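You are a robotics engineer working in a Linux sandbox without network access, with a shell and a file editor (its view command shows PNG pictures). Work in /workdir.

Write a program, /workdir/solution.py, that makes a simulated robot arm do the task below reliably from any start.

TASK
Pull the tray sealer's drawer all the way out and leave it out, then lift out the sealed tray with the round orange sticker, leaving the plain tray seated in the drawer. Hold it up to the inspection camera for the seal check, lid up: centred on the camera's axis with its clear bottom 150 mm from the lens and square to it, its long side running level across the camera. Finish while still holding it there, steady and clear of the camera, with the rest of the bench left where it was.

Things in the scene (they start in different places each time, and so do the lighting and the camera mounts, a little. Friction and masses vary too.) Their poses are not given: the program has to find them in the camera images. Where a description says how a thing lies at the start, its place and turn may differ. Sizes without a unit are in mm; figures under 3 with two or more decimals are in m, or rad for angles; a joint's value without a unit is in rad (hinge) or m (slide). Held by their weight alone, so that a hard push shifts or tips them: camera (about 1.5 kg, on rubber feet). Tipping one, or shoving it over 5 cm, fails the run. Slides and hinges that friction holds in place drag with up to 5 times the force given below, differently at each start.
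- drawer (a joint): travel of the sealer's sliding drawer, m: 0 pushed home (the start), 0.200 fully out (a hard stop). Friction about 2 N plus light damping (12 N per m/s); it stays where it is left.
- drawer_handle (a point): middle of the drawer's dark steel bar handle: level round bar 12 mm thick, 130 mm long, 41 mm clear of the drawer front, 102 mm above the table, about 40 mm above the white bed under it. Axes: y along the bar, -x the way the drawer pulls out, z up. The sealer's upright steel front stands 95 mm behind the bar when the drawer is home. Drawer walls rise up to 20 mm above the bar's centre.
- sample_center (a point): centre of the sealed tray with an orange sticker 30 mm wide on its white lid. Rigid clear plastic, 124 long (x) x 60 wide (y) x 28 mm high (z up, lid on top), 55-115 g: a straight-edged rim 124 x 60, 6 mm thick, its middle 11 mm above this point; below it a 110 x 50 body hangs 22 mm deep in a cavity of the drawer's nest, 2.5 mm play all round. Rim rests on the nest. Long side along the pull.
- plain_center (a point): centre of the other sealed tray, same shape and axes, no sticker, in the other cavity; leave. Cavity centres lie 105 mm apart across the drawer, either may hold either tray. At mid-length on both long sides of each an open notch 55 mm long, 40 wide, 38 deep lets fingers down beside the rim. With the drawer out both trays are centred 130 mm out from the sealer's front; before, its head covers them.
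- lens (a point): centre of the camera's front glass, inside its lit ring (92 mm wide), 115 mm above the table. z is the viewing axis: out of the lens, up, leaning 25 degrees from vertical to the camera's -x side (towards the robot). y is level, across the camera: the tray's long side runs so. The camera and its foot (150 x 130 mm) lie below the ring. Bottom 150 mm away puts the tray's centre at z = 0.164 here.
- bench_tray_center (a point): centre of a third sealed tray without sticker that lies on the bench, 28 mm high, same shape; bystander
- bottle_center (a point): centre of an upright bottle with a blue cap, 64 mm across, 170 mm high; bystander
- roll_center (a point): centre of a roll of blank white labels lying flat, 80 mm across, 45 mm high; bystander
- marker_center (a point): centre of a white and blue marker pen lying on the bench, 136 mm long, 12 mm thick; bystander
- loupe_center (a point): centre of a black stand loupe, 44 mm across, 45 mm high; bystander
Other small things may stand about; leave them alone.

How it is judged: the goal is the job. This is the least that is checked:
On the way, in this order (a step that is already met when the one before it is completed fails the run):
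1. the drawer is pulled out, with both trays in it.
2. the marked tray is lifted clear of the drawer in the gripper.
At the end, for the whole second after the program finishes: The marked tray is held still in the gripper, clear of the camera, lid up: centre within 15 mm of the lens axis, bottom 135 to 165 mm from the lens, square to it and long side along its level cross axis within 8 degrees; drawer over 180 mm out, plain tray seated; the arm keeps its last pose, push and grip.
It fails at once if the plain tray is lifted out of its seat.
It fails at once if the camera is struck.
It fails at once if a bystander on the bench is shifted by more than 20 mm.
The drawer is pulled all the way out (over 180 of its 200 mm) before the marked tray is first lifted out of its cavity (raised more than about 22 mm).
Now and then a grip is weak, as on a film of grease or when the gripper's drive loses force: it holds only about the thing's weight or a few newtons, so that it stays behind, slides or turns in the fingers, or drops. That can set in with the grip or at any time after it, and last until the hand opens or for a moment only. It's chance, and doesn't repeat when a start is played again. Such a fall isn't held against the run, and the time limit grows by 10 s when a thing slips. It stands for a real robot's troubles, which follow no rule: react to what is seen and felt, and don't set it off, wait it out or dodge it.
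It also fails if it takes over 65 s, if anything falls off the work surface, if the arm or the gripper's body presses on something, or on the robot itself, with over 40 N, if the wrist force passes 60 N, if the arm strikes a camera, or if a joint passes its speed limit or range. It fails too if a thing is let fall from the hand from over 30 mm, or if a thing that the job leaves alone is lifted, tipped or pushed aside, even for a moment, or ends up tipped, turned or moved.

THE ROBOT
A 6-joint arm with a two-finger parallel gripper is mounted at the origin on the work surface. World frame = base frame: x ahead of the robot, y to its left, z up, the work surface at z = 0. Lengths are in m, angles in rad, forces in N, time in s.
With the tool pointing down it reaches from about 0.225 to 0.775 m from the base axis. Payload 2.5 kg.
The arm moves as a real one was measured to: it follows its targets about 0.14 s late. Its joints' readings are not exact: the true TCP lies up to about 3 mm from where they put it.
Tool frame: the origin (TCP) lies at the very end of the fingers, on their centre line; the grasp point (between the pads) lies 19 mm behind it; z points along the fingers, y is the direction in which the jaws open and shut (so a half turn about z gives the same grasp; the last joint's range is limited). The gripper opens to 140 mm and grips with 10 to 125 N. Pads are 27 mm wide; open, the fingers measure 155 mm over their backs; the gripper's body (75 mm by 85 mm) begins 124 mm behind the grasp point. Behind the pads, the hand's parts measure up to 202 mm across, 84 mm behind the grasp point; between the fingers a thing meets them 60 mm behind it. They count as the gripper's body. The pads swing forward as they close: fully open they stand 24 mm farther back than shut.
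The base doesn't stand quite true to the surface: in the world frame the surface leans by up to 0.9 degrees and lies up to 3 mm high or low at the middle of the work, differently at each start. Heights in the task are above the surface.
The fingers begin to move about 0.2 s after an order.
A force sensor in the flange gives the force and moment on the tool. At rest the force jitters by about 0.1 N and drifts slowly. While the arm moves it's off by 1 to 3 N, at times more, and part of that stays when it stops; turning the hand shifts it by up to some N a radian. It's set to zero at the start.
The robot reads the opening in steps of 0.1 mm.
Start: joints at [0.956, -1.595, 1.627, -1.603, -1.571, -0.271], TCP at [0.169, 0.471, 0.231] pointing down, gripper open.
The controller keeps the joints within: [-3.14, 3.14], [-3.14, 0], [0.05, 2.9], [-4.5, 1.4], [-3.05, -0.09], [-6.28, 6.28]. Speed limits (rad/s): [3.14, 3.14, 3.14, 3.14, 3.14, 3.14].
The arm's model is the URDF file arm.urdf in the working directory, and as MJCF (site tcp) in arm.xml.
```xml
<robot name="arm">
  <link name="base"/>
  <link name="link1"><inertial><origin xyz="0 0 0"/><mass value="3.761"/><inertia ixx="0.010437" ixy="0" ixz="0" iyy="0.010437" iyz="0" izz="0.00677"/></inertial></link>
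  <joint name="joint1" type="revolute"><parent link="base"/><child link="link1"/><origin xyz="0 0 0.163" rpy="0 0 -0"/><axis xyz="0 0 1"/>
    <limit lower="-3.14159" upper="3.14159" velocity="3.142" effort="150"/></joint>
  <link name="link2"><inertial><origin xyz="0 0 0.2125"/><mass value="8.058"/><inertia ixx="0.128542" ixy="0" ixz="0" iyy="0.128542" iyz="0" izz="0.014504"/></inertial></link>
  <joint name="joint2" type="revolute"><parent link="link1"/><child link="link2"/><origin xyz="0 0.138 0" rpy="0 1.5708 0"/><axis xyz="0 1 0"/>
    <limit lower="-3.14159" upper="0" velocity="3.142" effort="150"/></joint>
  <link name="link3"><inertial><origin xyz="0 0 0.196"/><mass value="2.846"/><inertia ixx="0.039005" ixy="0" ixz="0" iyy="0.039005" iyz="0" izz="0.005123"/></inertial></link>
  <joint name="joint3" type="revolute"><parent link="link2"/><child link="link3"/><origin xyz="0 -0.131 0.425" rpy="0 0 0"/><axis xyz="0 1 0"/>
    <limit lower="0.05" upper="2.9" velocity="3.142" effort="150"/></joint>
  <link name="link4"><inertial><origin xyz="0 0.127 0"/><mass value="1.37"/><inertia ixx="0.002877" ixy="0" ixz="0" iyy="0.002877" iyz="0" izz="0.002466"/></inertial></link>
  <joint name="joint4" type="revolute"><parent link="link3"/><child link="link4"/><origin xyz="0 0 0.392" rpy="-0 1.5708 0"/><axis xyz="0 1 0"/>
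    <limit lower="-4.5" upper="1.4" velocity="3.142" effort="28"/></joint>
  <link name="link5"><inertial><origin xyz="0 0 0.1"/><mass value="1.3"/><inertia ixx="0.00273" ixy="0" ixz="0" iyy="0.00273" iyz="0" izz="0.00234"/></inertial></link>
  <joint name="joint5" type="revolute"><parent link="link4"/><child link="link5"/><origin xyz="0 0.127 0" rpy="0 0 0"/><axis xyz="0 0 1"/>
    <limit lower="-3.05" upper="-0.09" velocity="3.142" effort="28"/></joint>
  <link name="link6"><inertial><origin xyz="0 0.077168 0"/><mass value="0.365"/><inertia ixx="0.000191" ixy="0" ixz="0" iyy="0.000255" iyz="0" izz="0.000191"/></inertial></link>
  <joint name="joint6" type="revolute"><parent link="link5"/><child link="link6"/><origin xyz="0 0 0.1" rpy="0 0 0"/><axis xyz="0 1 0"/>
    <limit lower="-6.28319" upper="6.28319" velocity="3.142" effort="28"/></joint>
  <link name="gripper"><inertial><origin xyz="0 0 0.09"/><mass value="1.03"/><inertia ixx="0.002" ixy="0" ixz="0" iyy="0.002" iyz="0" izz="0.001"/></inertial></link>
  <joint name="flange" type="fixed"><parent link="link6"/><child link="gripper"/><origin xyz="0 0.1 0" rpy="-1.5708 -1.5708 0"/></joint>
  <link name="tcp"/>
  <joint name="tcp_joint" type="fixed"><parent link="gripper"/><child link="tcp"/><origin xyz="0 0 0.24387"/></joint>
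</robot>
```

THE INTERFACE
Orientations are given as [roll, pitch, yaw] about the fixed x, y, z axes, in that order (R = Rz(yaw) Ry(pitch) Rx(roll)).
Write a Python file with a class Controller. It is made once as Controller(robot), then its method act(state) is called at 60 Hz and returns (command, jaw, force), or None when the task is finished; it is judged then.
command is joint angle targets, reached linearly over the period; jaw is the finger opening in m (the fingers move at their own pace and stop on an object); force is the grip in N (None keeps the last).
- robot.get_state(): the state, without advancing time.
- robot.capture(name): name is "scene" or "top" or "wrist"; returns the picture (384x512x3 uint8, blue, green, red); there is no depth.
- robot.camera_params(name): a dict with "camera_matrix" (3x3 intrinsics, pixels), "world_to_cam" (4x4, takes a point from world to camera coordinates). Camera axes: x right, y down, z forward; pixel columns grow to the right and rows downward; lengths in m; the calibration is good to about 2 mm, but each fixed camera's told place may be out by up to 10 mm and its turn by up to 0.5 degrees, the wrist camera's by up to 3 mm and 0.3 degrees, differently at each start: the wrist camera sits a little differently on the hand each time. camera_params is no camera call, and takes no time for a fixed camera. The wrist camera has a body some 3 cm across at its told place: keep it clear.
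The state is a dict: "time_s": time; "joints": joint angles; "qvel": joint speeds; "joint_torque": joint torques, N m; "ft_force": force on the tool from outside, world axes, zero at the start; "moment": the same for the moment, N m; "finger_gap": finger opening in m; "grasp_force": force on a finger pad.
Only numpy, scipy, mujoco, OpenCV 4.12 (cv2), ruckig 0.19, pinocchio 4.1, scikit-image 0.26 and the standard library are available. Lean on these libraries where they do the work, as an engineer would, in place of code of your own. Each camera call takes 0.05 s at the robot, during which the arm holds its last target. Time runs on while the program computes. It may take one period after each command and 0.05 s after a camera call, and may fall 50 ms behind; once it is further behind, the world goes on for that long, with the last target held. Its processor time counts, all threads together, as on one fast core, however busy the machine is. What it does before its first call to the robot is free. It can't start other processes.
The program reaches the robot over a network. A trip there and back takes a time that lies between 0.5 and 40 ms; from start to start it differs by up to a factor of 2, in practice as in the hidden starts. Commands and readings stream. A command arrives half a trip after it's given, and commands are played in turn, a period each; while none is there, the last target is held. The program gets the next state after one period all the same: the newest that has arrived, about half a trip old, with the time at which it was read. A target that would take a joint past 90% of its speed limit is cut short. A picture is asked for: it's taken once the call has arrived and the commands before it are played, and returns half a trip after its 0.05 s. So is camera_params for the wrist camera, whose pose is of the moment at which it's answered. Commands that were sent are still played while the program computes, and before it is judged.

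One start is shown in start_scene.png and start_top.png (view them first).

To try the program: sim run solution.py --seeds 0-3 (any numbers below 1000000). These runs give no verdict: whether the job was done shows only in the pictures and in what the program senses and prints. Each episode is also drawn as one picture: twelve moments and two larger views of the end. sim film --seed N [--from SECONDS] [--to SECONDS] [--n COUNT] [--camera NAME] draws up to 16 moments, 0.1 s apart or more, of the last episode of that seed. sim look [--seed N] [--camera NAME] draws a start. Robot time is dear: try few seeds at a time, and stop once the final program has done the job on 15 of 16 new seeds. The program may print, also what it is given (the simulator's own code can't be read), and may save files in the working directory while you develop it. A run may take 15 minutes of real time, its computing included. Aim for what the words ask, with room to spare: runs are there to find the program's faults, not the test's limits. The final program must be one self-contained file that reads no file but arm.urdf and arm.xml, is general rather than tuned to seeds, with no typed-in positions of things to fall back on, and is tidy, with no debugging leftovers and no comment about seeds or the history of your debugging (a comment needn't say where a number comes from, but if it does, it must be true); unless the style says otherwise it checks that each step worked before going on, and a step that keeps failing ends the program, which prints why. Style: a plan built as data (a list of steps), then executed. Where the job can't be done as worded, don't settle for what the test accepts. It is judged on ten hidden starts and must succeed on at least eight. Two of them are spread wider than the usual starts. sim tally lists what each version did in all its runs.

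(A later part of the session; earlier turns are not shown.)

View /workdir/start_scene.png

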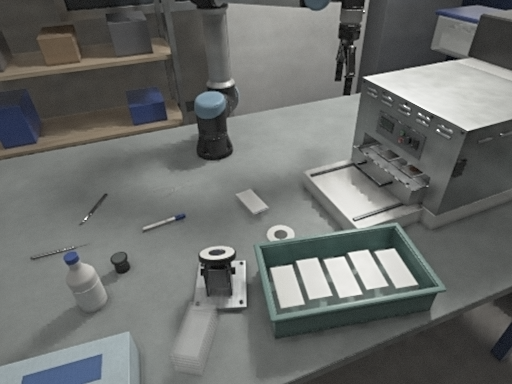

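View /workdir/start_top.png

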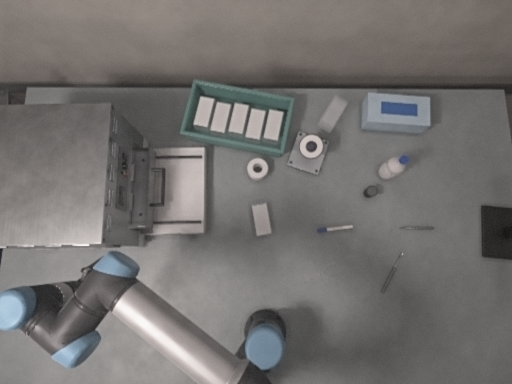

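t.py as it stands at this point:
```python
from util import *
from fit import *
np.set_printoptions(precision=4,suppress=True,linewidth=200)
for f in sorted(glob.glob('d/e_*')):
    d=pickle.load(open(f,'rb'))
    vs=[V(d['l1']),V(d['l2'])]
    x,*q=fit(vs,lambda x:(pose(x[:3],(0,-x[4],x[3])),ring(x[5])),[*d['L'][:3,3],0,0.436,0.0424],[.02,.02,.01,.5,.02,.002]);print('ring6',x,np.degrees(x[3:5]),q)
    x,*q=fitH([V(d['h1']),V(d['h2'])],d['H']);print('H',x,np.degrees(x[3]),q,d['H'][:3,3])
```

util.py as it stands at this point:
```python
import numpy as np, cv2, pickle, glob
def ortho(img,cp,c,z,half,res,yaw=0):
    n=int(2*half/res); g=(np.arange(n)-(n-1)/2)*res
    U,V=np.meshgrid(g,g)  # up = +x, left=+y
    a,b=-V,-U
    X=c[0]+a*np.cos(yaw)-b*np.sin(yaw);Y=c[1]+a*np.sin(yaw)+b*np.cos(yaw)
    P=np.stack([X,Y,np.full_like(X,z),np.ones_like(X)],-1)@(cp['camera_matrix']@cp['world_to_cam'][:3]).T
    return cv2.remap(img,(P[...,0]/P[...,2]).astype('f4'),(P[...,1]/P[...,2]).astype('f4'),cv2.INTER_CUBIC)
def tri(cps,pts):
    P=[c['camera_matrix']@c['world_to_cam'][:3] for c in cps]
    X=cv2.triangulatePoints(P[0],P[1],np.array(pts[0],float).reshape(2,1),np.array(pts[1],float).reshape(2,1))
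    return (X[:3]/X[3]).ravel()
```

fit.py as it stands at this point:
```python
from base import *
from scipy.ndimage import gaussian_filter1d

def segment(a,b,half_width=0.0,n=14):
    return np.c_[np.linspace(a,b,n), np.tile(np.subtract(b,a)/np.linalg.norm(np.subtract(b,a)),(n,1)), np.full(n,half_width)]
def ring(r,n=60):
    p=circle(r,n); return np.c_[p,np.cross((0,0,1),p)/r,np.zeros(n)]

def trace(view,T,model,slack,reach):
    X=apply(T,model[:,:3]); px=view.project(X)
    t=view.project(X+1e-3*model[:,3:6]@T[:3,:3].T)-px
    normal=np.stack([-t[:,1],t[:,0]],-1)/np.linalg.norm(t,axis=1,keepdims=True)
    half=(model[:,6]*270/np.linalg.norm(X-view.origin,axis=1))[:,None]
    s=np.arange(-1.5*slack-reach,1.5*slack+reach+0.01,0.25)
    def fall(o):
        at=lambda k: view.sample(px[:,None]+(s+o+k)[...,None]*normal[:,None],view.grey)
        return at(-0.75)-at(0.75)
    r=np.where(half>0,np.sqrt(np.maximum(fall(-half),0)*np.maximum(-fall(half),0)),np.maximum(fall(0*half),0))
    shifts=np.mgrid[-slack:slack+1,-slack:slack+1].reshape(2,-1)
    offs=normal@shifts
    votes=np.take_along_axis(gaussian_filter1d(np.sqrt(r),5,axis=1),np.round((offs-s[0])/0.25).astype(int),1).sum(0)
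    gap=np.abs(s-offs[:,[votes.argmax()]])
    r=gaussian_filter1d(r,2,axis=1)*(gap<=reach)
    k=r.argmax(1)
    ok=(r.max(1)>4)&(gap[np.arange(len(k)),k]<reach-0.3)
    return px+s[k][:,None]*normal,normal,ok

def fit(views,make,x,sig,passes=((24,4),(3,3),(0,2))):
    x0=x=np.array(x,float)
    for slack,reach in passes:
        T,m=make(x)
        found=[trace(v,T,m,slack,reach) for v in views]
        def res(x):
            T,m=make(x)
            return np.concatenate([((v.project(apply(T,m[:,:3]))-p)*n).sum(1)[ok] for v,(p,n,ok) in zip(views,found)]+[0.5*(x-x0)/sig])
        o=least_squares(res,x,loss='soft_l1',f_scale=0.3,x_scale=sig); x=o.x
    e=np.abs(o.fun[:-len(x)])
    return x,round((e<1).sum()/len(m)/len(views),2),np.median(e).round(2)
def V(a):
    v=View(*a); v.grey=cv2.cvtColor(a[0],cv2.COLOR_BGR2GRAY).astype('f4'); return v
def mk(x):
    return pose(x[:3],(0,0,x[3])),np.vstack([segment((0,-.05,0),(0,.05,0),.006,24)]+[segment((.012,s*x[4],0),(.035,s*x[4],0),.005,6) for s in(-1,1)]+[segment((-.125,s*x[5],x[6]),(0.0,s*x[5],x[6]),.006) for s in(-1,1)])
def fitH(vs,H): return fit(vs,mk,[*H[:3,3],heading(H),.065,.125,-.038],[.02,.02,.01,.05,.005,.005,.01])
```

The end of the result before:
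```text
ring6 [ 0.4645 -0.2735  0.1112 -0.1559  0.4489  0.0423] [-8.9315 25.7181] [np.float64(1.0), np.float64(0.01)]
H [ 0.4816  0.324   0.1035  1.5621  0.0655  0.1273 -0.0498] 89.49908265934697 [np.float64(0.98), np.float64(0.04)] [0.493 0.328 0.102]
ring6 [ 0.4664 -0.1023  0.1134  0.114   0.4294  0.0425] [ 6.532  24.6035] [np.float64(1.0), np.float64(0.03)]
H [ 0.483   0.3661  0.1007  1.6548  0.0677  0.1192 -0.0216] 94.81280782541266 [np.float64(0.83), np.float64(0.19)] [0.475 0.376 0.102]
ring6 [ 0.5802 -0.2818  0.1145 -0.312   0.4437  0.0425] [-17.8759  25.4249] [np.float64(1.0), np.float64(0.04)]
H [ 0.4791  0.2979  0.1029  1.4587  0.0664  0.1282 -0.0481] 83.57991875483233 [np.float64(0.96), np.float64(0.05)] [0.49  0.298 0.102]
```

```bash
cd /workdir; sed -i 's/.065,.125,-.038\],\[.02,.02,.01,.05,.005,.005,.01\]/.066,.1275,-.048],[.02,.02,.01,.05,.002,.002,.003]/' fit.py; cat >> t.py <<'E'
R=[]
for f in sorted(glob.glob('d/e_*')):
    d=pickle.load(open(f,'rb')); vs=[V(d['h1']),V(d['h2'])];T,m=mk(fitH(vs,d['H'])[0]);r=[]
    for v in vs:
        im=cv2.resize(v.image,None,fx=3,fy=3,interpolation=cv2.INTER_CUBIC)
        for p in v.project(apply(T,m[:,:3])): cv2.circle(im,tuple(np.round(p*3+1).astype(int)),2,(0,0,255),-1)
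        r.append(im[:780,450:1200])
    R.append(np.vstack(r))
cv2.imwrite('d/m.png',np.hstack(R))
E
python t.py
```

View /workdir/d/m.png

```text
ring6 [ 0.4645 -0.2735  0.1112 -0.1559  0.4489  0.0423] [-8.9315 25.7181] [np.float64(1.0), np.float64(0.01)]
H [ 0.4816  0.3241  0.1028  1.5624  0.0656  0.1274 -0.0492] 89.52075400138524 [np.float64(0.98), np.float64(0.04)] [0.493 0.328 0.102]
ring6 [ 0.4664 -0.1023  0.1134  0.114   0.4294  0.0425] [ 6.532  24.6035] [np.float64(1.0), np.float64(0.03)]
H [ 0.4829  0.366   0.101   1.6563  0.0676  0.1274 -0.0458] 94.89916041636671 [np.float64(0.85), np.float64(0.09)] [0.475 0.376 0.102]
ring6 [ 0.5802 -0.2818  0.1145 -0.312   0.4437  0.0425] [-17.8759  25.4249] [np.float64(1.0), np.float64(0.04)]
H [ 0.4791  0.2979  0.103   1.4588  0.0664  0.1282 -0.0482] 83.58063575949866 [np.float64(0.97), np.float64(0.04)] [0.49  0.298 0.102]
```

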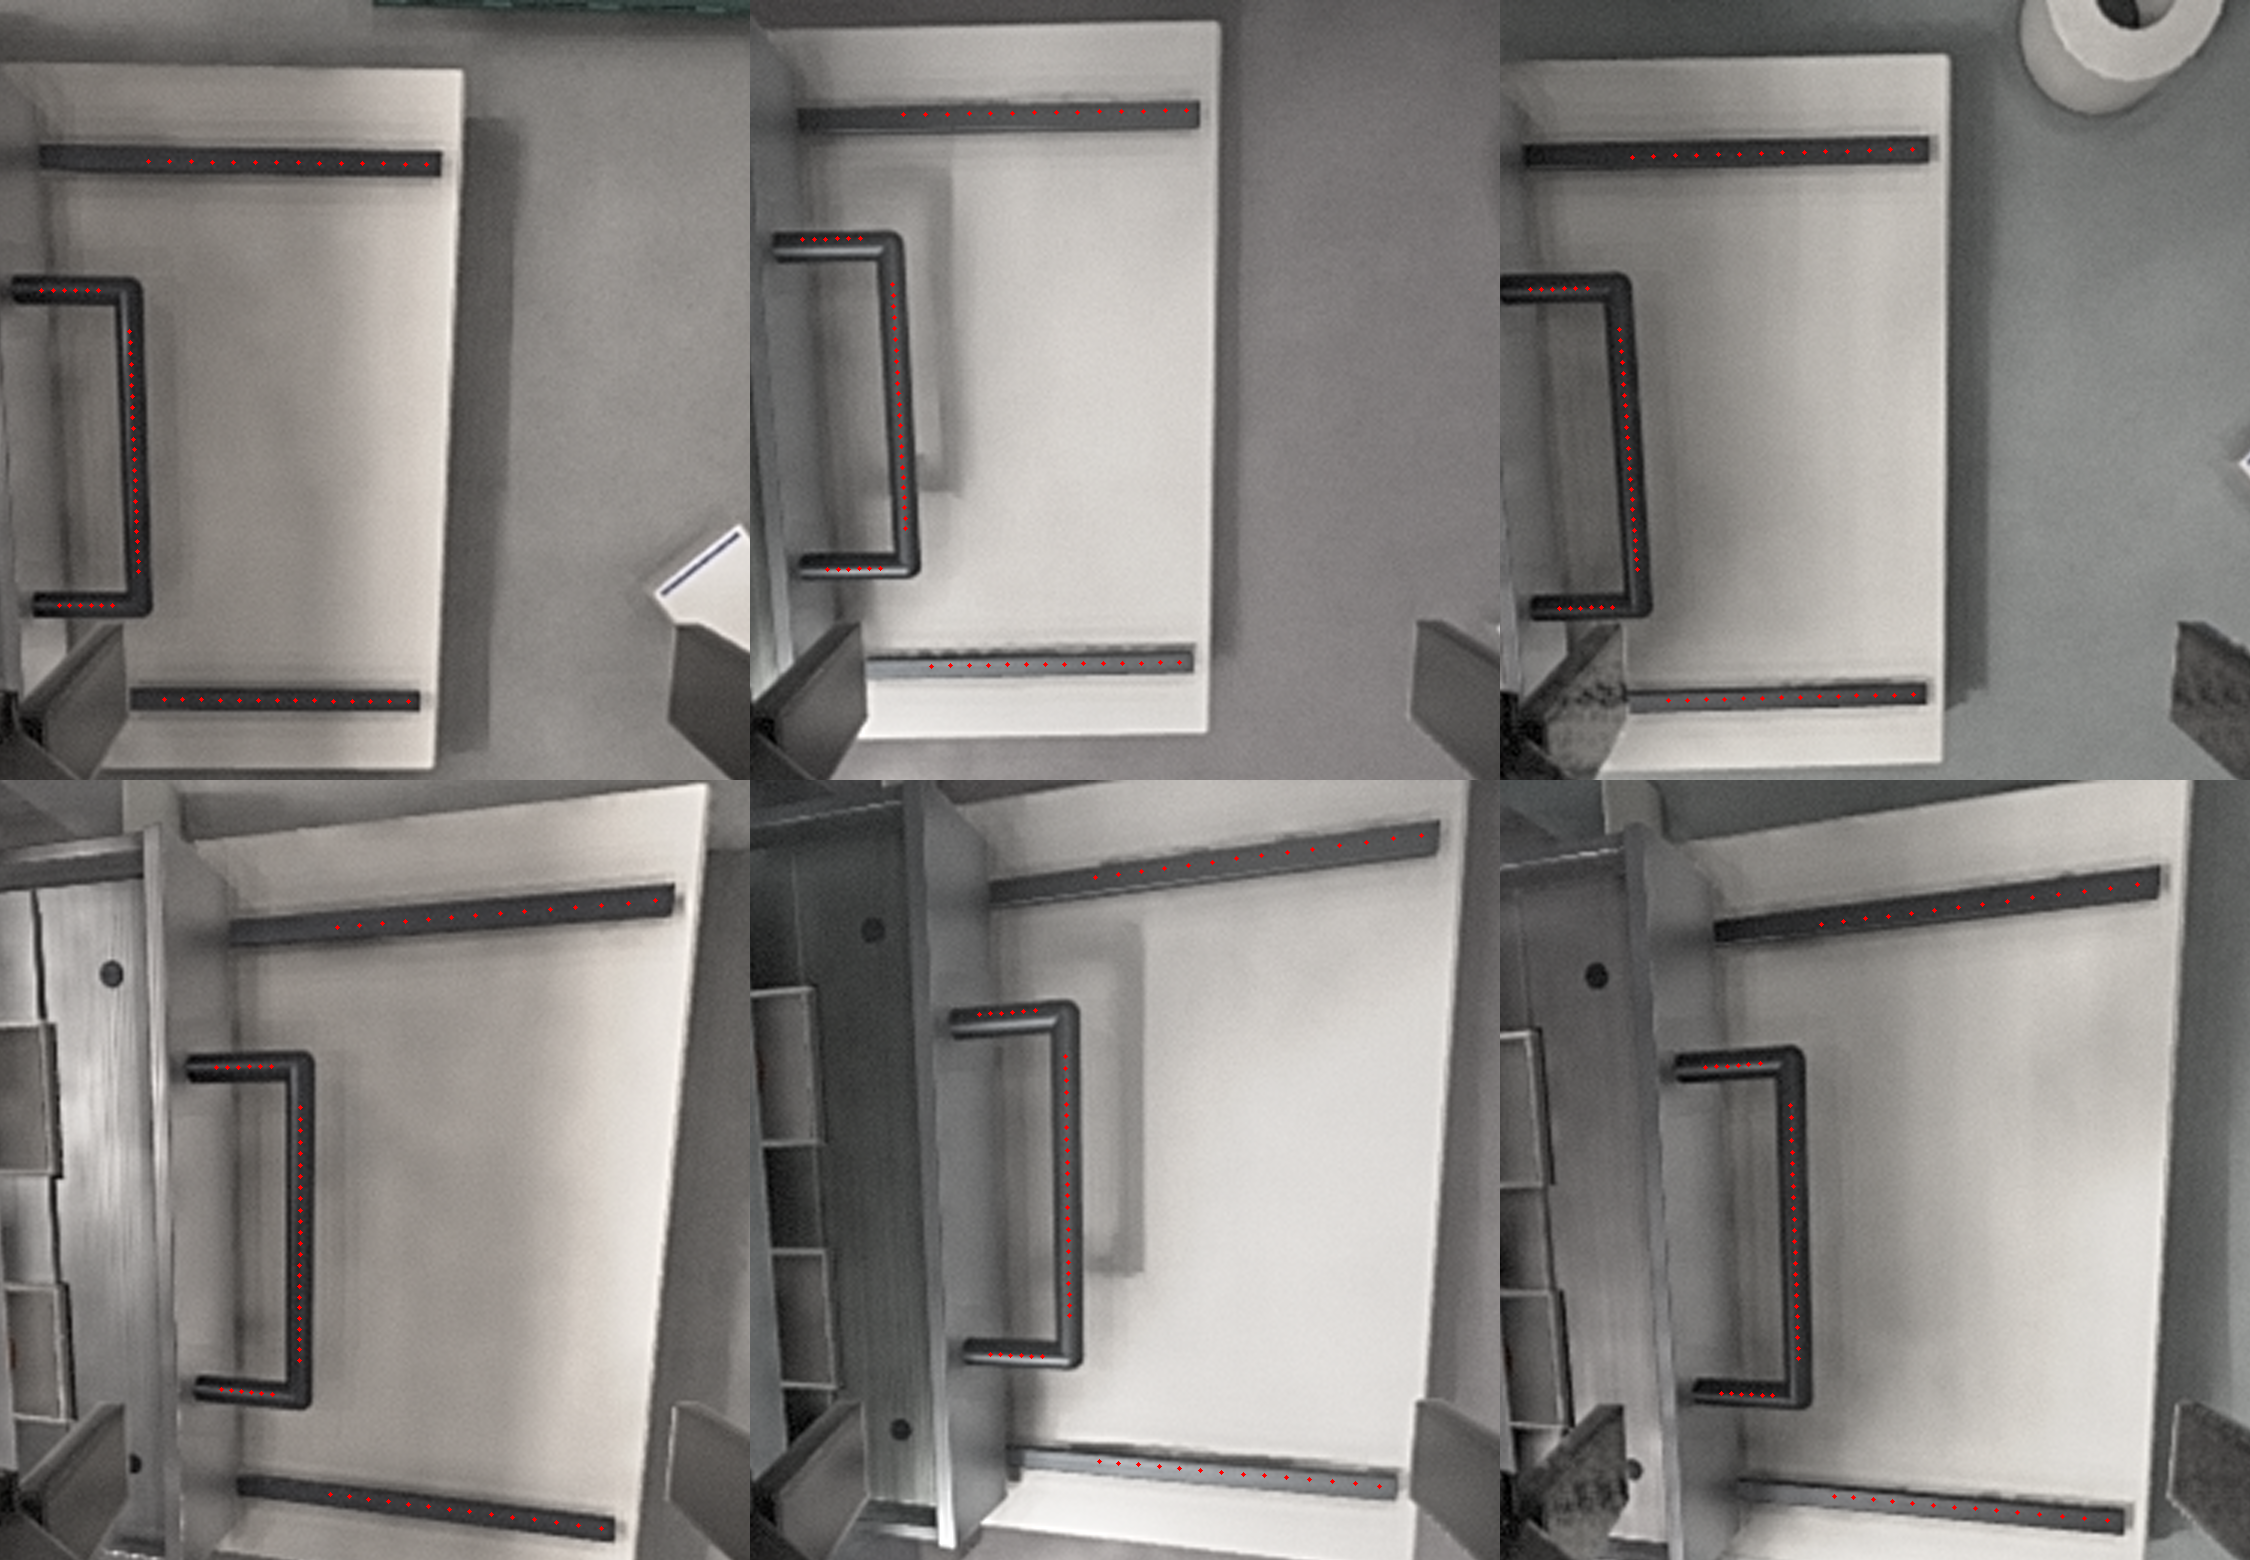

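```bash
cd /workdir; sed -i 's/,.005,6)/,.006,6)/; s/x\[6\]),.006) for/x[6]),.007) for/' fit.py; (cat base.py; tail -n +2 fit.py) > ex.py; cat >> ex.py <<'E'
import pickle,time
class Controller:
    def __init__(s,r):
        s.r=r; s.a=Arm(r); s.g=s.run(); s.log={}; s.tr=[]; s.ph=''
    def snap(s,n,cam='wrist'):
        yield from s.a.hold(0.35)
        s.log[n]=(s.r.capture(cam),s.r.camera_params(cam)); s.log[n+'_T']=s.a.kin.forward(s.a.state['joints']); print(n,s.a.state['time_s'])
    def run(s):
        a=s.a
        top,sc=[View(s.r.capture(n),s.r.camera_params(n)) for n in('top','scene')]
        H=spot_handle(top)[1]; s.log['H']=H
        hy=heading(H)
        yield from a.move(shifted(a.target,(0,0,0.19)))
        yield from a.move(tool_down((*apply(H,(-0.16,0,0))[:2],0.42),0))
        def look(p,yaw,tilt,d):
            return pose(p,(0,0,yaw))@pose(rpy=tilt)@pose(rpy=(np.pi,0,0))@pose((-0.055,0.021,-d))
        yield from a.move(look(apply(H,(-0.08,-0.0,0)),hy-np.pi/2,(0,0,0),0.12)); yield from s.snap('h1')
        yield from a.move(look(apply(H,(-0.01,-0.0,0)),hy-np.pi/2,(0.3,0,0),0.10)); yield from s.snap('h2')
        x,*q=fitH([V(s.log['h1']),V(s.log['h2'])],H); print(x,q); H=pose(x[:3],(0,0,x[3])); s.log['H2']=H; hy=x[3]
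        G=H@pose(rpy=(0,-0.26,0))@tool_down((0,0,-0.019),-np.pi/2)
        a.jaw=0.044; yield from a.hold(0.6)
        yield from a.move(G@pose((0,0,-0.07))); s.ph='down'
        yield from a.move(G,0.15); s.ph='close'
        a.jaw=0; a.force=20; yield from a.hold(1.0); s.ph='pull'
        out=-H[:3,0]; f0=a.state['ft_force'].copy()
        yield from a.move(shifted(G,out*0.192),0.12,0.5); s.ph='creep'
        yield from a.hold(0.2)
        f1=a.state['ft_force'].copy()
        for i in range(120):
            a.target=shifted(a.target,out*0.008*DT); a.q=a.kin.inverse(a.target,a.q); yield
            if -(a.state['ft_force']-f1)@out>14: break
        s.ph='stop'; yield from a.hold(0.3); s.ph='open'
        a.jaw=0.044; yield from a.hold(0.6); s.ph='up'
        yield from a.move(a.target@pose((0,0,-0.08)),0.3); a.jaw=0.14
        c=apply(H,(-0.035,0,0))
        yield from a.move(look(apply(H,(-0.06,0,0)),hy-np.pi,(0,0,0),0.10)); yield from s.snap('t1')
        yield from a.move(look(apply(H,(-0.06,0,0)),hy-np.pi,(0.3,0,0),0.10)); yield from s.snap('t2'); yield from s.snap('top','top');yield from s.snap('scene','scene')
        s.log['tr']=s.tr
        pickle.dump(s.log,open(f'/workdir/d/f_{time.time():.3f}.pkl','wb'))
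    def act(s,st):
        s.a.state=st; s.tr.append((s.ph,st,s.a.kin.forward(st['joints']),s.a.target))
        try: next(s.g)
        except StopIteration: return None
        return s.a.q,s.a.jaw,s.a.force
E
sim run ex.py --seeds 1-2; python -c "
from util import *
np.set_printoptions(precision=1,suppress=True)
r=[]
for f in sorted(glob.glob('d/f_*')):
    d=pickle.load(open(f,'rb'));H=d['H2']
    r.append(np.hstack([d[k][0] for k in ['t1','t2','top','scene']]))
    for i,(ph,st,T,Tt) in enumerate(d['tr']):
        if ph in('down','close','pull','creep','stop','open') and i%6==0: print(ph,st['time_s'],(T[:3,3]-H[:3,3])@H[:3,:3]*1000,st['ft_force']@H[:3,:3],round(st['finger_gap']*1e3,1),st['grasp_force'])
cv2.imwrite('d/m.png',np.vstack(r))"
```

View /workdir/d/m.png

```text
seed 1: ran (19.3 s, 1.33 s of it while the program computed)
  peaks (forces smoothed over 0.04 s; joint_speed as a share of its limit): {'wrist_N': 37.49, 'joint_speed': 0.73}
  printed:
    h1 4.75
    h2 5.7917
    [ 0.48173539  0.36571926  0.10155186  1.66053978  0.06552214  0.12632295
     -0.04699636] [np.float64(1.0), np.float64(0.04)]
    t1 16.1083
    t2 17.1417
    top 17.5417
    scene 17.9417
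seed 2: ran (18.72 s, 1.23 s of it while the program computed)
  peaks (forces smoothed over 0.04 s; joint_speed as a share of its limit): {'wrist_N': 44.17, 'joint_speed': 0.74}
  printed:
    h1 4.7083
    h2 5.75
    [ 0.48175059  0.32376604  0.10407121  1.56301541  0.06519382  0.12746922
     -0.05094935] [np.float64(1.0), np.float64(0.03)]
    t1 15.5333
    t2 16.5667
    top 16.975
    scene 17.375
seed 1 drawn, picture: /workdir/pics/film_17_1.png
seed 2 drawn, picture: /workdir/pics/film_17_2.png
2 run
down 7.1333 [-14.8   1.8  50.5] [-1.5  1.7 -0.5] 44.0 0.0
down 7.2333 [-13.1   0.4  48.3] [-2.3  3.2  0.9] 44.0 0.0
down 7.3333 [-10.9  -0.2  41.1] [-1.5  3.2 -0.2] 44.0 0.0
down 7.4333 [-7.6 -0.2 28.8] [-3.   2.6  0.6] 44.0 0.0
down 7.5333 [-3.9 -0.2 14.9] [-2.4  2.1  0.2] 44.0 0.0
down 7.6333 [-0.2 -0.2  0.6] [-2.2  2.2 -0.6] 44.0 0.0
down 7.7333 [  2.9   0.1 -11.2] [-1.7  3.  -2. ] 44.0 0.0
close 7.8333 [  4.3   0.2 -16.5] [-2.7  3.  -1. ] 44.0 0.0
close 7.9333 [  4.7   0.1 -17.9] [-2.3  2.8 -0.4] 44.0 0.0
close 8.0333 [  4.8  -0.  -18.2] [-2.1  2.6 -0.1] 25.9 0.0
close 8.1333 [  5.3  -0.  -18. ] [0.1 4.2 2.5] 10.7 24.211086630821228
close 8.2333 [  5.3  -0.  -18. ] [-0.5  4.1  3.4] 10.7 24.3967142701149
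close 8.3333 [  5.3  -0.  -18. ] [-0.6  4.2  3.1] 10.7 24.399822056293488
close 8.4333 [  5.3  -0.  -18. ] [-0.6  4.2  3.4] 10.7 24.400035738945007
close 8.5333 [  5.2  -0.  -18. ] [-0.4  4.3  3.4] 10.7 24.40002143383026
close 8.6333 [  5.3   0.  -18. ] [-0.6  4.2  3.3] 10.7 24.399830102920532
close 8.7333 [  5.3   0.  -18. ] [-0.6  4.   3.1] 10.7 24.40007597208023
pull 8.8333 [  5.3  -0.  -18. ] [-0.6  4.   3.4] 10.7 24.394666850566864
pull 8.9333 [  5.  -0. -18.] [ 4.1  1.6 -0.3] 10.7 24.01459515094757
pull 9.0333 [  2.3   0.  -18.1] [ 5.3  1.9 -1.3] 10.7 23.942518830299377
pull 9.1333 [ -4.6   0.1 -18.2] [ 4.5  1.  -3.8] 10.7 23.76966744661331
pull 9.2333 [-14.9   0.1 -18.3] [ 6.   0.1 -4.9] 10.7 23.66587668657303
pull 9.3333 [-26.6   0.1 -18.4] [ 4.7 -0.5 -5.6] 10.7 23.50923389196396
pull 9.4333 [-38.5   0.1 -18.6] [ 5.8 -2.  -6.8] 10.7 23.330203592777252
pull 9.5333 [-50.6   0.1 -18.7] [  4.1  -1.8 -10.5] 10.7 23.14083069562912
pull 9.6333 [-62.7   0.1 -18.8] [  3.6  -2.7 -12.5] 10.7 22.94280856847763
pull 9.7333 [-74.7   0.1 -18.9] [  3.7  -4.2 -15. ] 10.7 22.736410796642303
pull 9.8333 [-86.8   0.1 -19. ] [  4.7  -5.5 -17.5] 10.7 22.52253234386444
pull 9.9333 [-98.8   0.1 -19.2] [  3.7  -5.7 -19.7] 10.7 22.300111055374146
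pull 10.0333 [-110.9    0.1  -19.3] [  6.1  -6.7 -21.1] 10.7 22.07203209400177
pull 10.1333 [-122.9    0.1  -19.4] [  3.8  -8.8 -24.1] 10.7 21.873701512813568
pull 10.2333 [-134.9    0.2  -19.5] [  3.8  -9.2 -26.5] 10.7 21.62187248468399
pull 10.3333 [-146.9    0.2  -19.6] [  4.5 -12.  -30.2] 10.7 21.399594247341156
pull 10.4333 [-158.9    0.2  -19.7] [  4.6 -12.2 -31.9] 10.7 21.157586574554443
pull 10.5333 [-170.5    0.2  -19.8] [  4.5 -13.5 -35. ] 10.7 20.97644716501236
pull 10.6333 [-179.7    0.2  -19.9] [  2.8 -14.4 -37. ] 10.7 20.88524580001831
creep 10.7333 [-184.8    0.2  -19.9] [  2.7 -14.6 -36.7] 10.7 20.83567053079605
creep 10.8333 [-186.6    0.2  -19.9] [  2.6 -15.  -37.1] 10.7 20.749905109405518
creep 10.9333 [-187.     0.2  -20. ] [  3.1 -15.6 -37.4] 10.7 20.73540598154068
creep 11.0333 [-187.3    0.2  -19.9] [  3.2 -16.  -37.7] 10.7 20.706172585487366
creep 11.1333 [-187.9    0.2  -20. ] [  3.6 -16.  -37.7] 10.7 20.704861879348755
creep 11.2333 [-188.6    0.2  -19.9] [  3.5 -15.8 -37.7] 10.7 20.700836777687073
creep 11.3333 [-189.5    0.2  -19.9] [  3.4 -15.7 -38. ] 10.7 20.691363215446472
creep 11.4333 [-190.3    0.1  -19.9] [  3.9 -16.1 -37.8] 10.7 20.672221183776855
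creep 11.5333 [-191.     0.2  -20. ] [  3.4 -16.2 -38.5] 10.7 20.653735399246216
creep 11.6333 [-191.8    0.2  -20. ] [  3.8 -16.1 -38.9] 10.7 20.633855760097504
creep 11.7333 [-192.6    0.2  -20. ] [  3.3 -15.6 -37.3] 10.7 20.733356773853302
creep 11.8333 [-193.4    0.2  -20. ] [  3.3 -16.5 -38.1] 10.7 20.6375053524971
creep 11.9333 [-194.2    0.2  -20. ] [  3.6 -16.5 -37.9] 10.7 20.639388263225555
creep 12.0333 [-194.7    0.3  -19.9] [  7.3 -15.5 -36.3] 10.7 20.61848759651184
creep 12.1333 [-194.9    0.3  -19.8] [ 12.8 -15.5 -37. ] 10.7 20.40634721517563
creep 12.2333 [-195.1    0.4  -19.7] [ 16.9 -15.  -33.8] 10.7 20.48084020614624
stop 12.3333 [-195.3    0.4  -19.6] [ 20.9 -14.4 -33.4] 10.7 20.51186129450798
stop 12.4333 [-195.3    0.4  -19.5] [ 22.3 -14.2 -33.2] 10.7 20.49076795578003
stop 12.5333 [-195.3    0.4  -19.5] [ 22.7 -14.5 -33.5] 10.7 20.482267141342163
open 12.6333 [-195.4    0.5  -19.5] [ 22.6 -14.6 -33.5] 10.7 20.481053441762924
open 12.7333 [-195.3    0.5  -19.6] [ 22.8 -14.4 -33.6] 10.7 20.481107085943222
open 12.8333 [-197.4    0.2  -18.8] [-1.3  2.7 -0. ] 28.9 0.0
open 12.9333 [-197.7    0.   -18.4] [-1.9  3.  -0.7] 44.0 0.0
open 13.0333 [-197.8   -0.   -18.4] [-1.7  2.7 -0.8] 44.0 0.0
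open 13.1333 [-197.8   -0.   -18.3] [-1.6  2.9 -0.7] 44.0 0.0
down 7.1417 [-15.9   4.9  52.2] [ 0.6  7.1 -1.8] 44.0 0.0
down 7.2417 [-13.8   1.3  49.8] [-1.4  7.8 -1.9] 44.0 0.0
down 7.3417 [-12.5   0.2  46.6] [-1.4  8.5 -0.2] 44.0 0.0
down 7.4417 [-9.9 -0.2 37.3] [-0.4  7.9  0. ] 44.0 0.0
down 7.5417 [-6.4 -0.2 24.3] [-1.   8.7 -0.7] 44.0 0.0
down 7.6417 [-2.7 -0.2 10.1] [-1.3  8.4 -0.8] 44.0 0.0
down 7.7417 [ 1.  -0.1 -3.9] [-1.9  8.   0.3] 44.0 0.0
close 7.8417 [  3.5   0.2 -13.7] [ 0.3  8.3 -1.7] 44.0 0.0
close 7.9417 [  4.5   0.2 -17.2] [-1.4  7.2 -1.1] 44.0 0.0
close 8.0417 [  4.8   0.1 -18.1] [-1.4  7.5 -1.2] 41.7 0.0
close 8.1417 [  4.9   0.  -18.3] [-1.2  7.3 -0.9] 17.6 0.0
close 8.2417 [  2.9  -0.  -18.8] [-18.2  12.2   4.2] 10.8 24.559604823589325
close 8.3417 [  2.9  -0.  -18.7] [-18.   12.    4.1] 10.8 24.530444741249084
close 8.4417 [  2.9  -0.1 -18.7] [-17.8  12.4   4.1] 10.8 24.528493881225586
close 8.5417 [  2.9  -0.  -18.7] [-17.8  12.3   4.1] 10.8 24.530248045921326
close 8.6417 [  2.9  -0.1 -18.7] [-17.9  12.3   4.2] 10.8 24.529467523097992
close 8.7417 [  2.9  -0.1 -18.8] [-17.9  12.3   4.2] 10.8 24.5296311378479
pull 8.8417 [  2.9  -0.1 -18.7] [-17.9  12.3   4.2] 10.8 24.529160857200623
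pull 8.9417 [  2.9  -0.1 -18.7] [-17.3  12.1   3.7] 10.8 24.466885328292847
pull 9.0417 [  2.5  -0.1 -18.7] [-5.2  6.5 -5.3] 10.8 23.374105989933014
pull 9.1417 [  0.2   0.  -18.8] [ 10.6   0.3 -12.9] 10.7 22.66016274690628
pull 9.2417 [ -7.8   0.1 -18.8] [ 10.    0.2 -13. ] 10.7 22.68445998430252
pull 9.3417 [-18.7   0.2 -18.8] [  8.5   2.  -13.3] 10.7 22.68805682659149
pull 9.4417 [-30.4   0.2 -18.9] [  9.1   2.  -12.8] 10.7 22.66617000102997
pull 9.5417 [-42.4   0.2 -18.9] [  9.6   1.8 -13.8] 10.7 22.630644142627716
pull 9.6417 [-54.3   0.2 -18.9] [  8.4   2.2 -14.8] 10.7 22.59676158428192
pull 9.7417 [-66.3   0.2 -19. ] [  8.5   1.2 -14. ] 10.7 22.565312683582306
pull 9.8417 [-78.4   0.3 -19. ] [  8.2   1.5 -14.2] 10.7 22.53460943698883
pull 9.9417 [-90.3   0.3 -19. ] [  8.7   1.8 -16.1] 10.7 22.505725622177124
pull 10.0417 [-102.3    0.3  -19. ] [  8.4   0.5 -15. ] 10.7 22.4780210852623
pull 10.1417 [-114.2    0.3  -19. ] [  7.8   0.6 -14.9] 10.7 22.467980682849884
pull 10.2417 [-126.2    0.3  -19. ] [  8.6   1.5 -14.8] 10.7 22.460519671440125
pull 10.3417 [-138.2    0.3  -19. ] [  7.7   0.6 -15.8] 10.7 22.437885403633118
pull 10.4417 [-150.2    0.3  -19.1] [  8.7   1.9 -14.9] 10.7 22.42153912782669
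pull 10.5417 [-162.1    0.3  -19.1] [  8.    2.5 -17.5] 10.7 22.423888742923737
pull 10.6417 [-173.1    0.4  -19.1] [  6.6   2.5 -16.5] 10.7 22.46751755475998
pull 10.7417 [-181.1    0.4  -19.1] [  6.4   2.4 -16. ] 10.7 22.4885755777359
creep 10.8417 [-184.9    0.4  -19.1] [  7.1   2.4 -15.8] 10.7 22.457565665245056
creep 10.9417 [-186.     0.4  -19.1] [  7.5   1.4 -16.3] 10.7 22.418390214443207
creep 11.0417 [-186.3    0.3  -19.1] [  7.5   1.1 -16.8] 10.7 22.406263053417206
creep 11.1417 [-186.7    0.3  -19.1] [  7.8   0.7 -17.2] 10.7 22.396377325057983
creep 11.2417 [-187.3    0.4  -19.1] [  7.7   1.1 -17. ] 10.7 22.396719753742218
creep 11.3417 [-188.1    0.4  -19.1] [  7.7   1.2 -16.9] 10.7 22.396323680877686
creep 11.4417 [-188.9    0.4  -19.1] [  6.9   1.1 -17. ] 10.7 22.401438653469086
creep 11.5417 [-189.7    0.4  -19.1] [  7.2   1.3 -16.7] 10.7 22.400189638137817
creep 11.6417 [-190.5    0.4  -19.1] [  7.1   1.1 -16.9] 10.7 22.399531602859497
creep 11.7417 [-191.3    0.4  -19.1] [  7.1   0.9 -16.9] 10.7 22.399037182331085
creep 11.8417 [-192.1    0.3  -19.1] [  6.9   1.5 -16.6] 10.7 22.397705018520355
creep 11.9417 [-192.9    0.4  -19.1] [  6.9   1.2 -16.9] 10.7 22.39798754453659
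creep 12.0417 [-193.7    0.4  -19.1] [  7.    0.9 -16.9] 10.7 22.396957576274872
creep 12.1417 [-194.5    0.4  -19.1] [  7.4   1.3 -17.1] 10.7 22.397917807102203
creep 12.2417 [-195.3    0.4  -19.1] [  7.4   1.4 -16.5] 10.7 22.395884692668915
creep 12.3417 [-196.1    0.4  -19.1] [  7.    1.1 -16.8] 10.7 22.394970059394836
creep 12.4417 [-196.8    0.4  -19.1] [  7.1   1.4 -16.4] 10.7 22.394657135009766
creep 12.5417 [-197.7    0.4  -19.1] [  7.5   1.7 -16.3] 10.7 22.394477427005768
creep 12.6417 [-198.1    0.4  -19.1] [ 12.2   0.3 -18.3] 10.7 22.167271077632904
creep 12.7417 [-198.4    0.4  -19.1] [ 17.3  -1.1 -20. ] 10.7 22.046197950839996
stop 12.8417 [-198.4    0.4  -19.1] [ 22.8  -3.  -22.4] 10.7 21.94567009806633
stop 12.9417 [-198.6    0.5  -19.1] [ 26.2  -4.1 -23.4] 10.7 21.91139817237854
stop 13.0417 [-198.6    0.5  -19.1] [ 27.1  -4.3 -23.6] 10.7 21.911829560995102
open 13.1417 [-198.6    0.4  -19.1] [ 27.2  -4.4 -23.5] 10.7 21.914324909448624
open 13.2417 [-198.6    0.4  -19.1] [ 27.1  -4.4 -23.6] 10.7 21.915914118289948
open 13.3417 [-198.7    0.5  -19.1] [ 8.6  5.  -7.3] 13.1 3.976573348045349
open 13.4417 [-201.6    0.1  -18.5] [-0.8  7.8 -1.5] 37.2 0.0
open 13.5417 [-201.8   -0.   -18.4] [-0.3  7.4 -1.4] 44.0 0.0
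open 13.6417 [-201.8   -0.   -18.3] [-0.3  7.4 -1.5] 44.0 0.0
```

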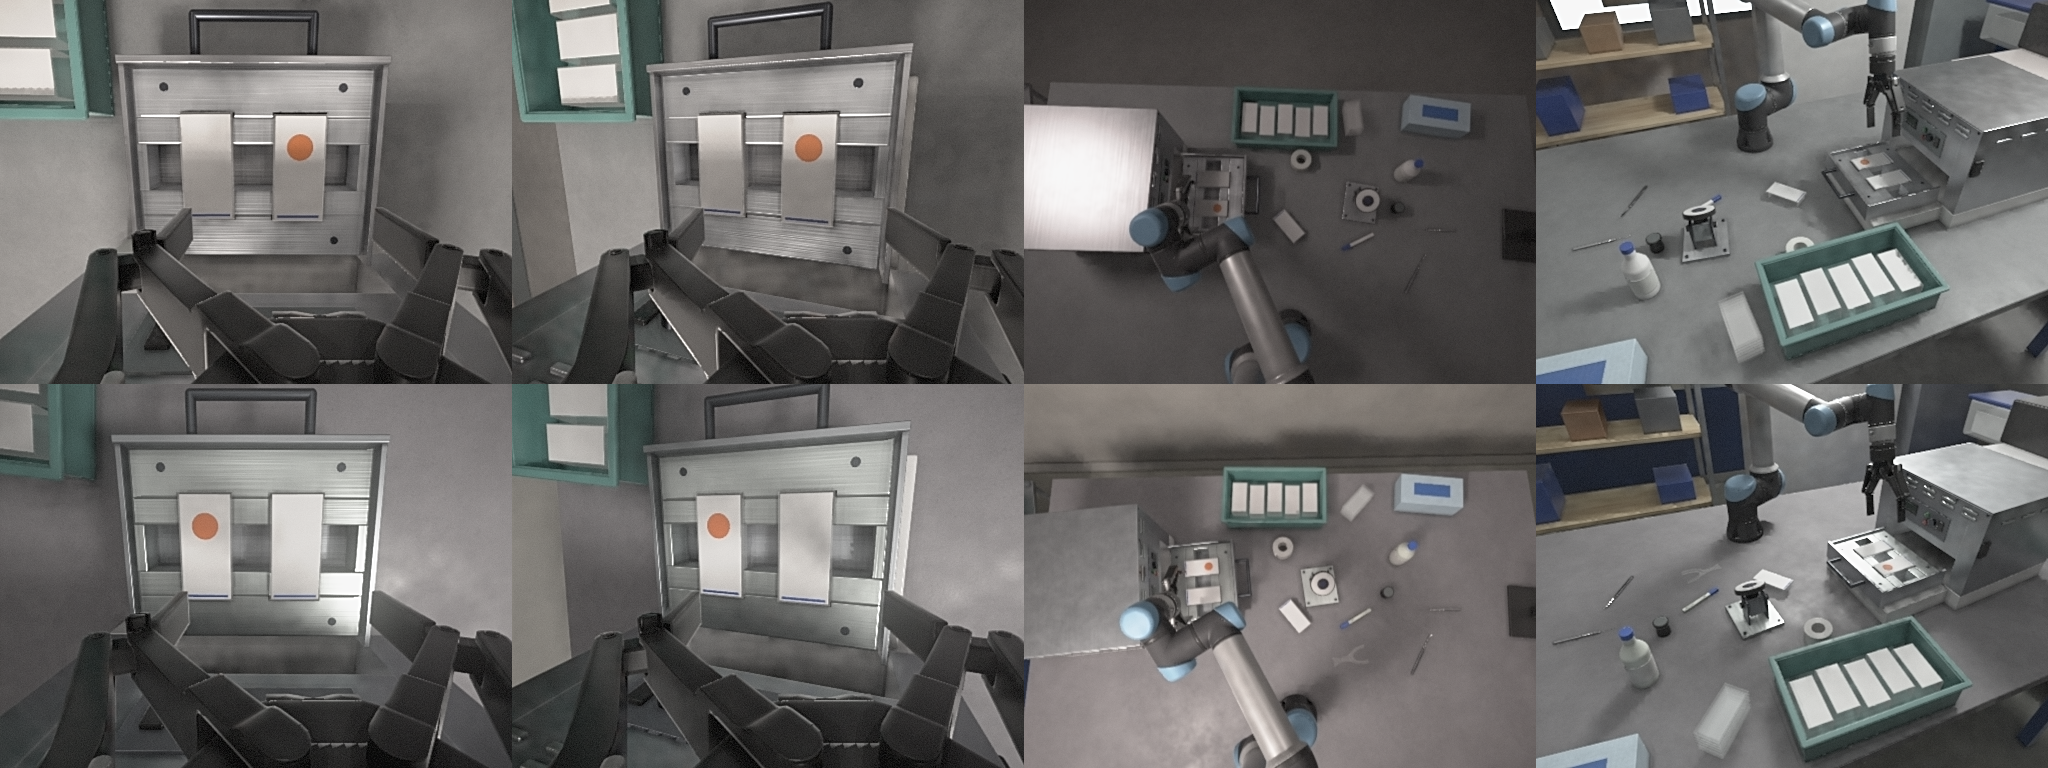

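```bash
cd /workdir; cat > t.py <<'E'
from util import *
from fit import *
np.set_printoptions(precision=4,suppress=True,linewidth=200)
R=[]
for f in sorted(glob.glob('d/f_*')):
    d=pickle.load(open(f,'rb'));H=d['H2'];pts=[]
    for k in ['t1','t2','top','scene']:
        hsv=cv2.cvtColor(d[k][0],cv2.COLOR_BGR2HSV); m=cv2.inRange(hsv,(3,110,50),(22,255,255))
        n,l,s,c=cv2.connectedComponentsWithStats(m); o=np.argsort(-s[1:,4])[:3]+1
        print(k,[(int(s[i,4]),c[i].round(1),np.median(hsv[l==i],0)) for i in o]); pts.append(c[o[0]])
    X=tri([d['t1'][1],d['t2'][1]],pts[:2]); print(X,apply(np.linalg.inv(H),X))
    c=apply(H,(-0.035,0,0))
    R.append(np.hstack([ortho(*d[k],c[:2],X[2],0.11,0.00025,heading(H)) for k in('t1','t2')]))
cv2.imwrite('d/m.png',np.vstack(R))
E
python t.py
```

View /workdir/d/m.png

```text
t1 [(487, array([299.7, 147.2]), array([ 10., 148., 174.]))]
t2 [(526, array([296.4, 147.7]), array([ 10., 141., 175.]))]
top [(18, array([192.7, 207.3]), array([  9. , 121. ,  82.5]))]
scene []
Traceback (most recent call last):
  File "/workdir/t.py", line 10, in <module>
    print(k,[(int(s[i,4]),c[i].round(1),np.median(hsv[l==i],0)) for i in o]); pts.append(c[o[0]])
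                                                                                           ~^^^
IndexError: index 0 is out of bounds for axis 0 with size 0
```

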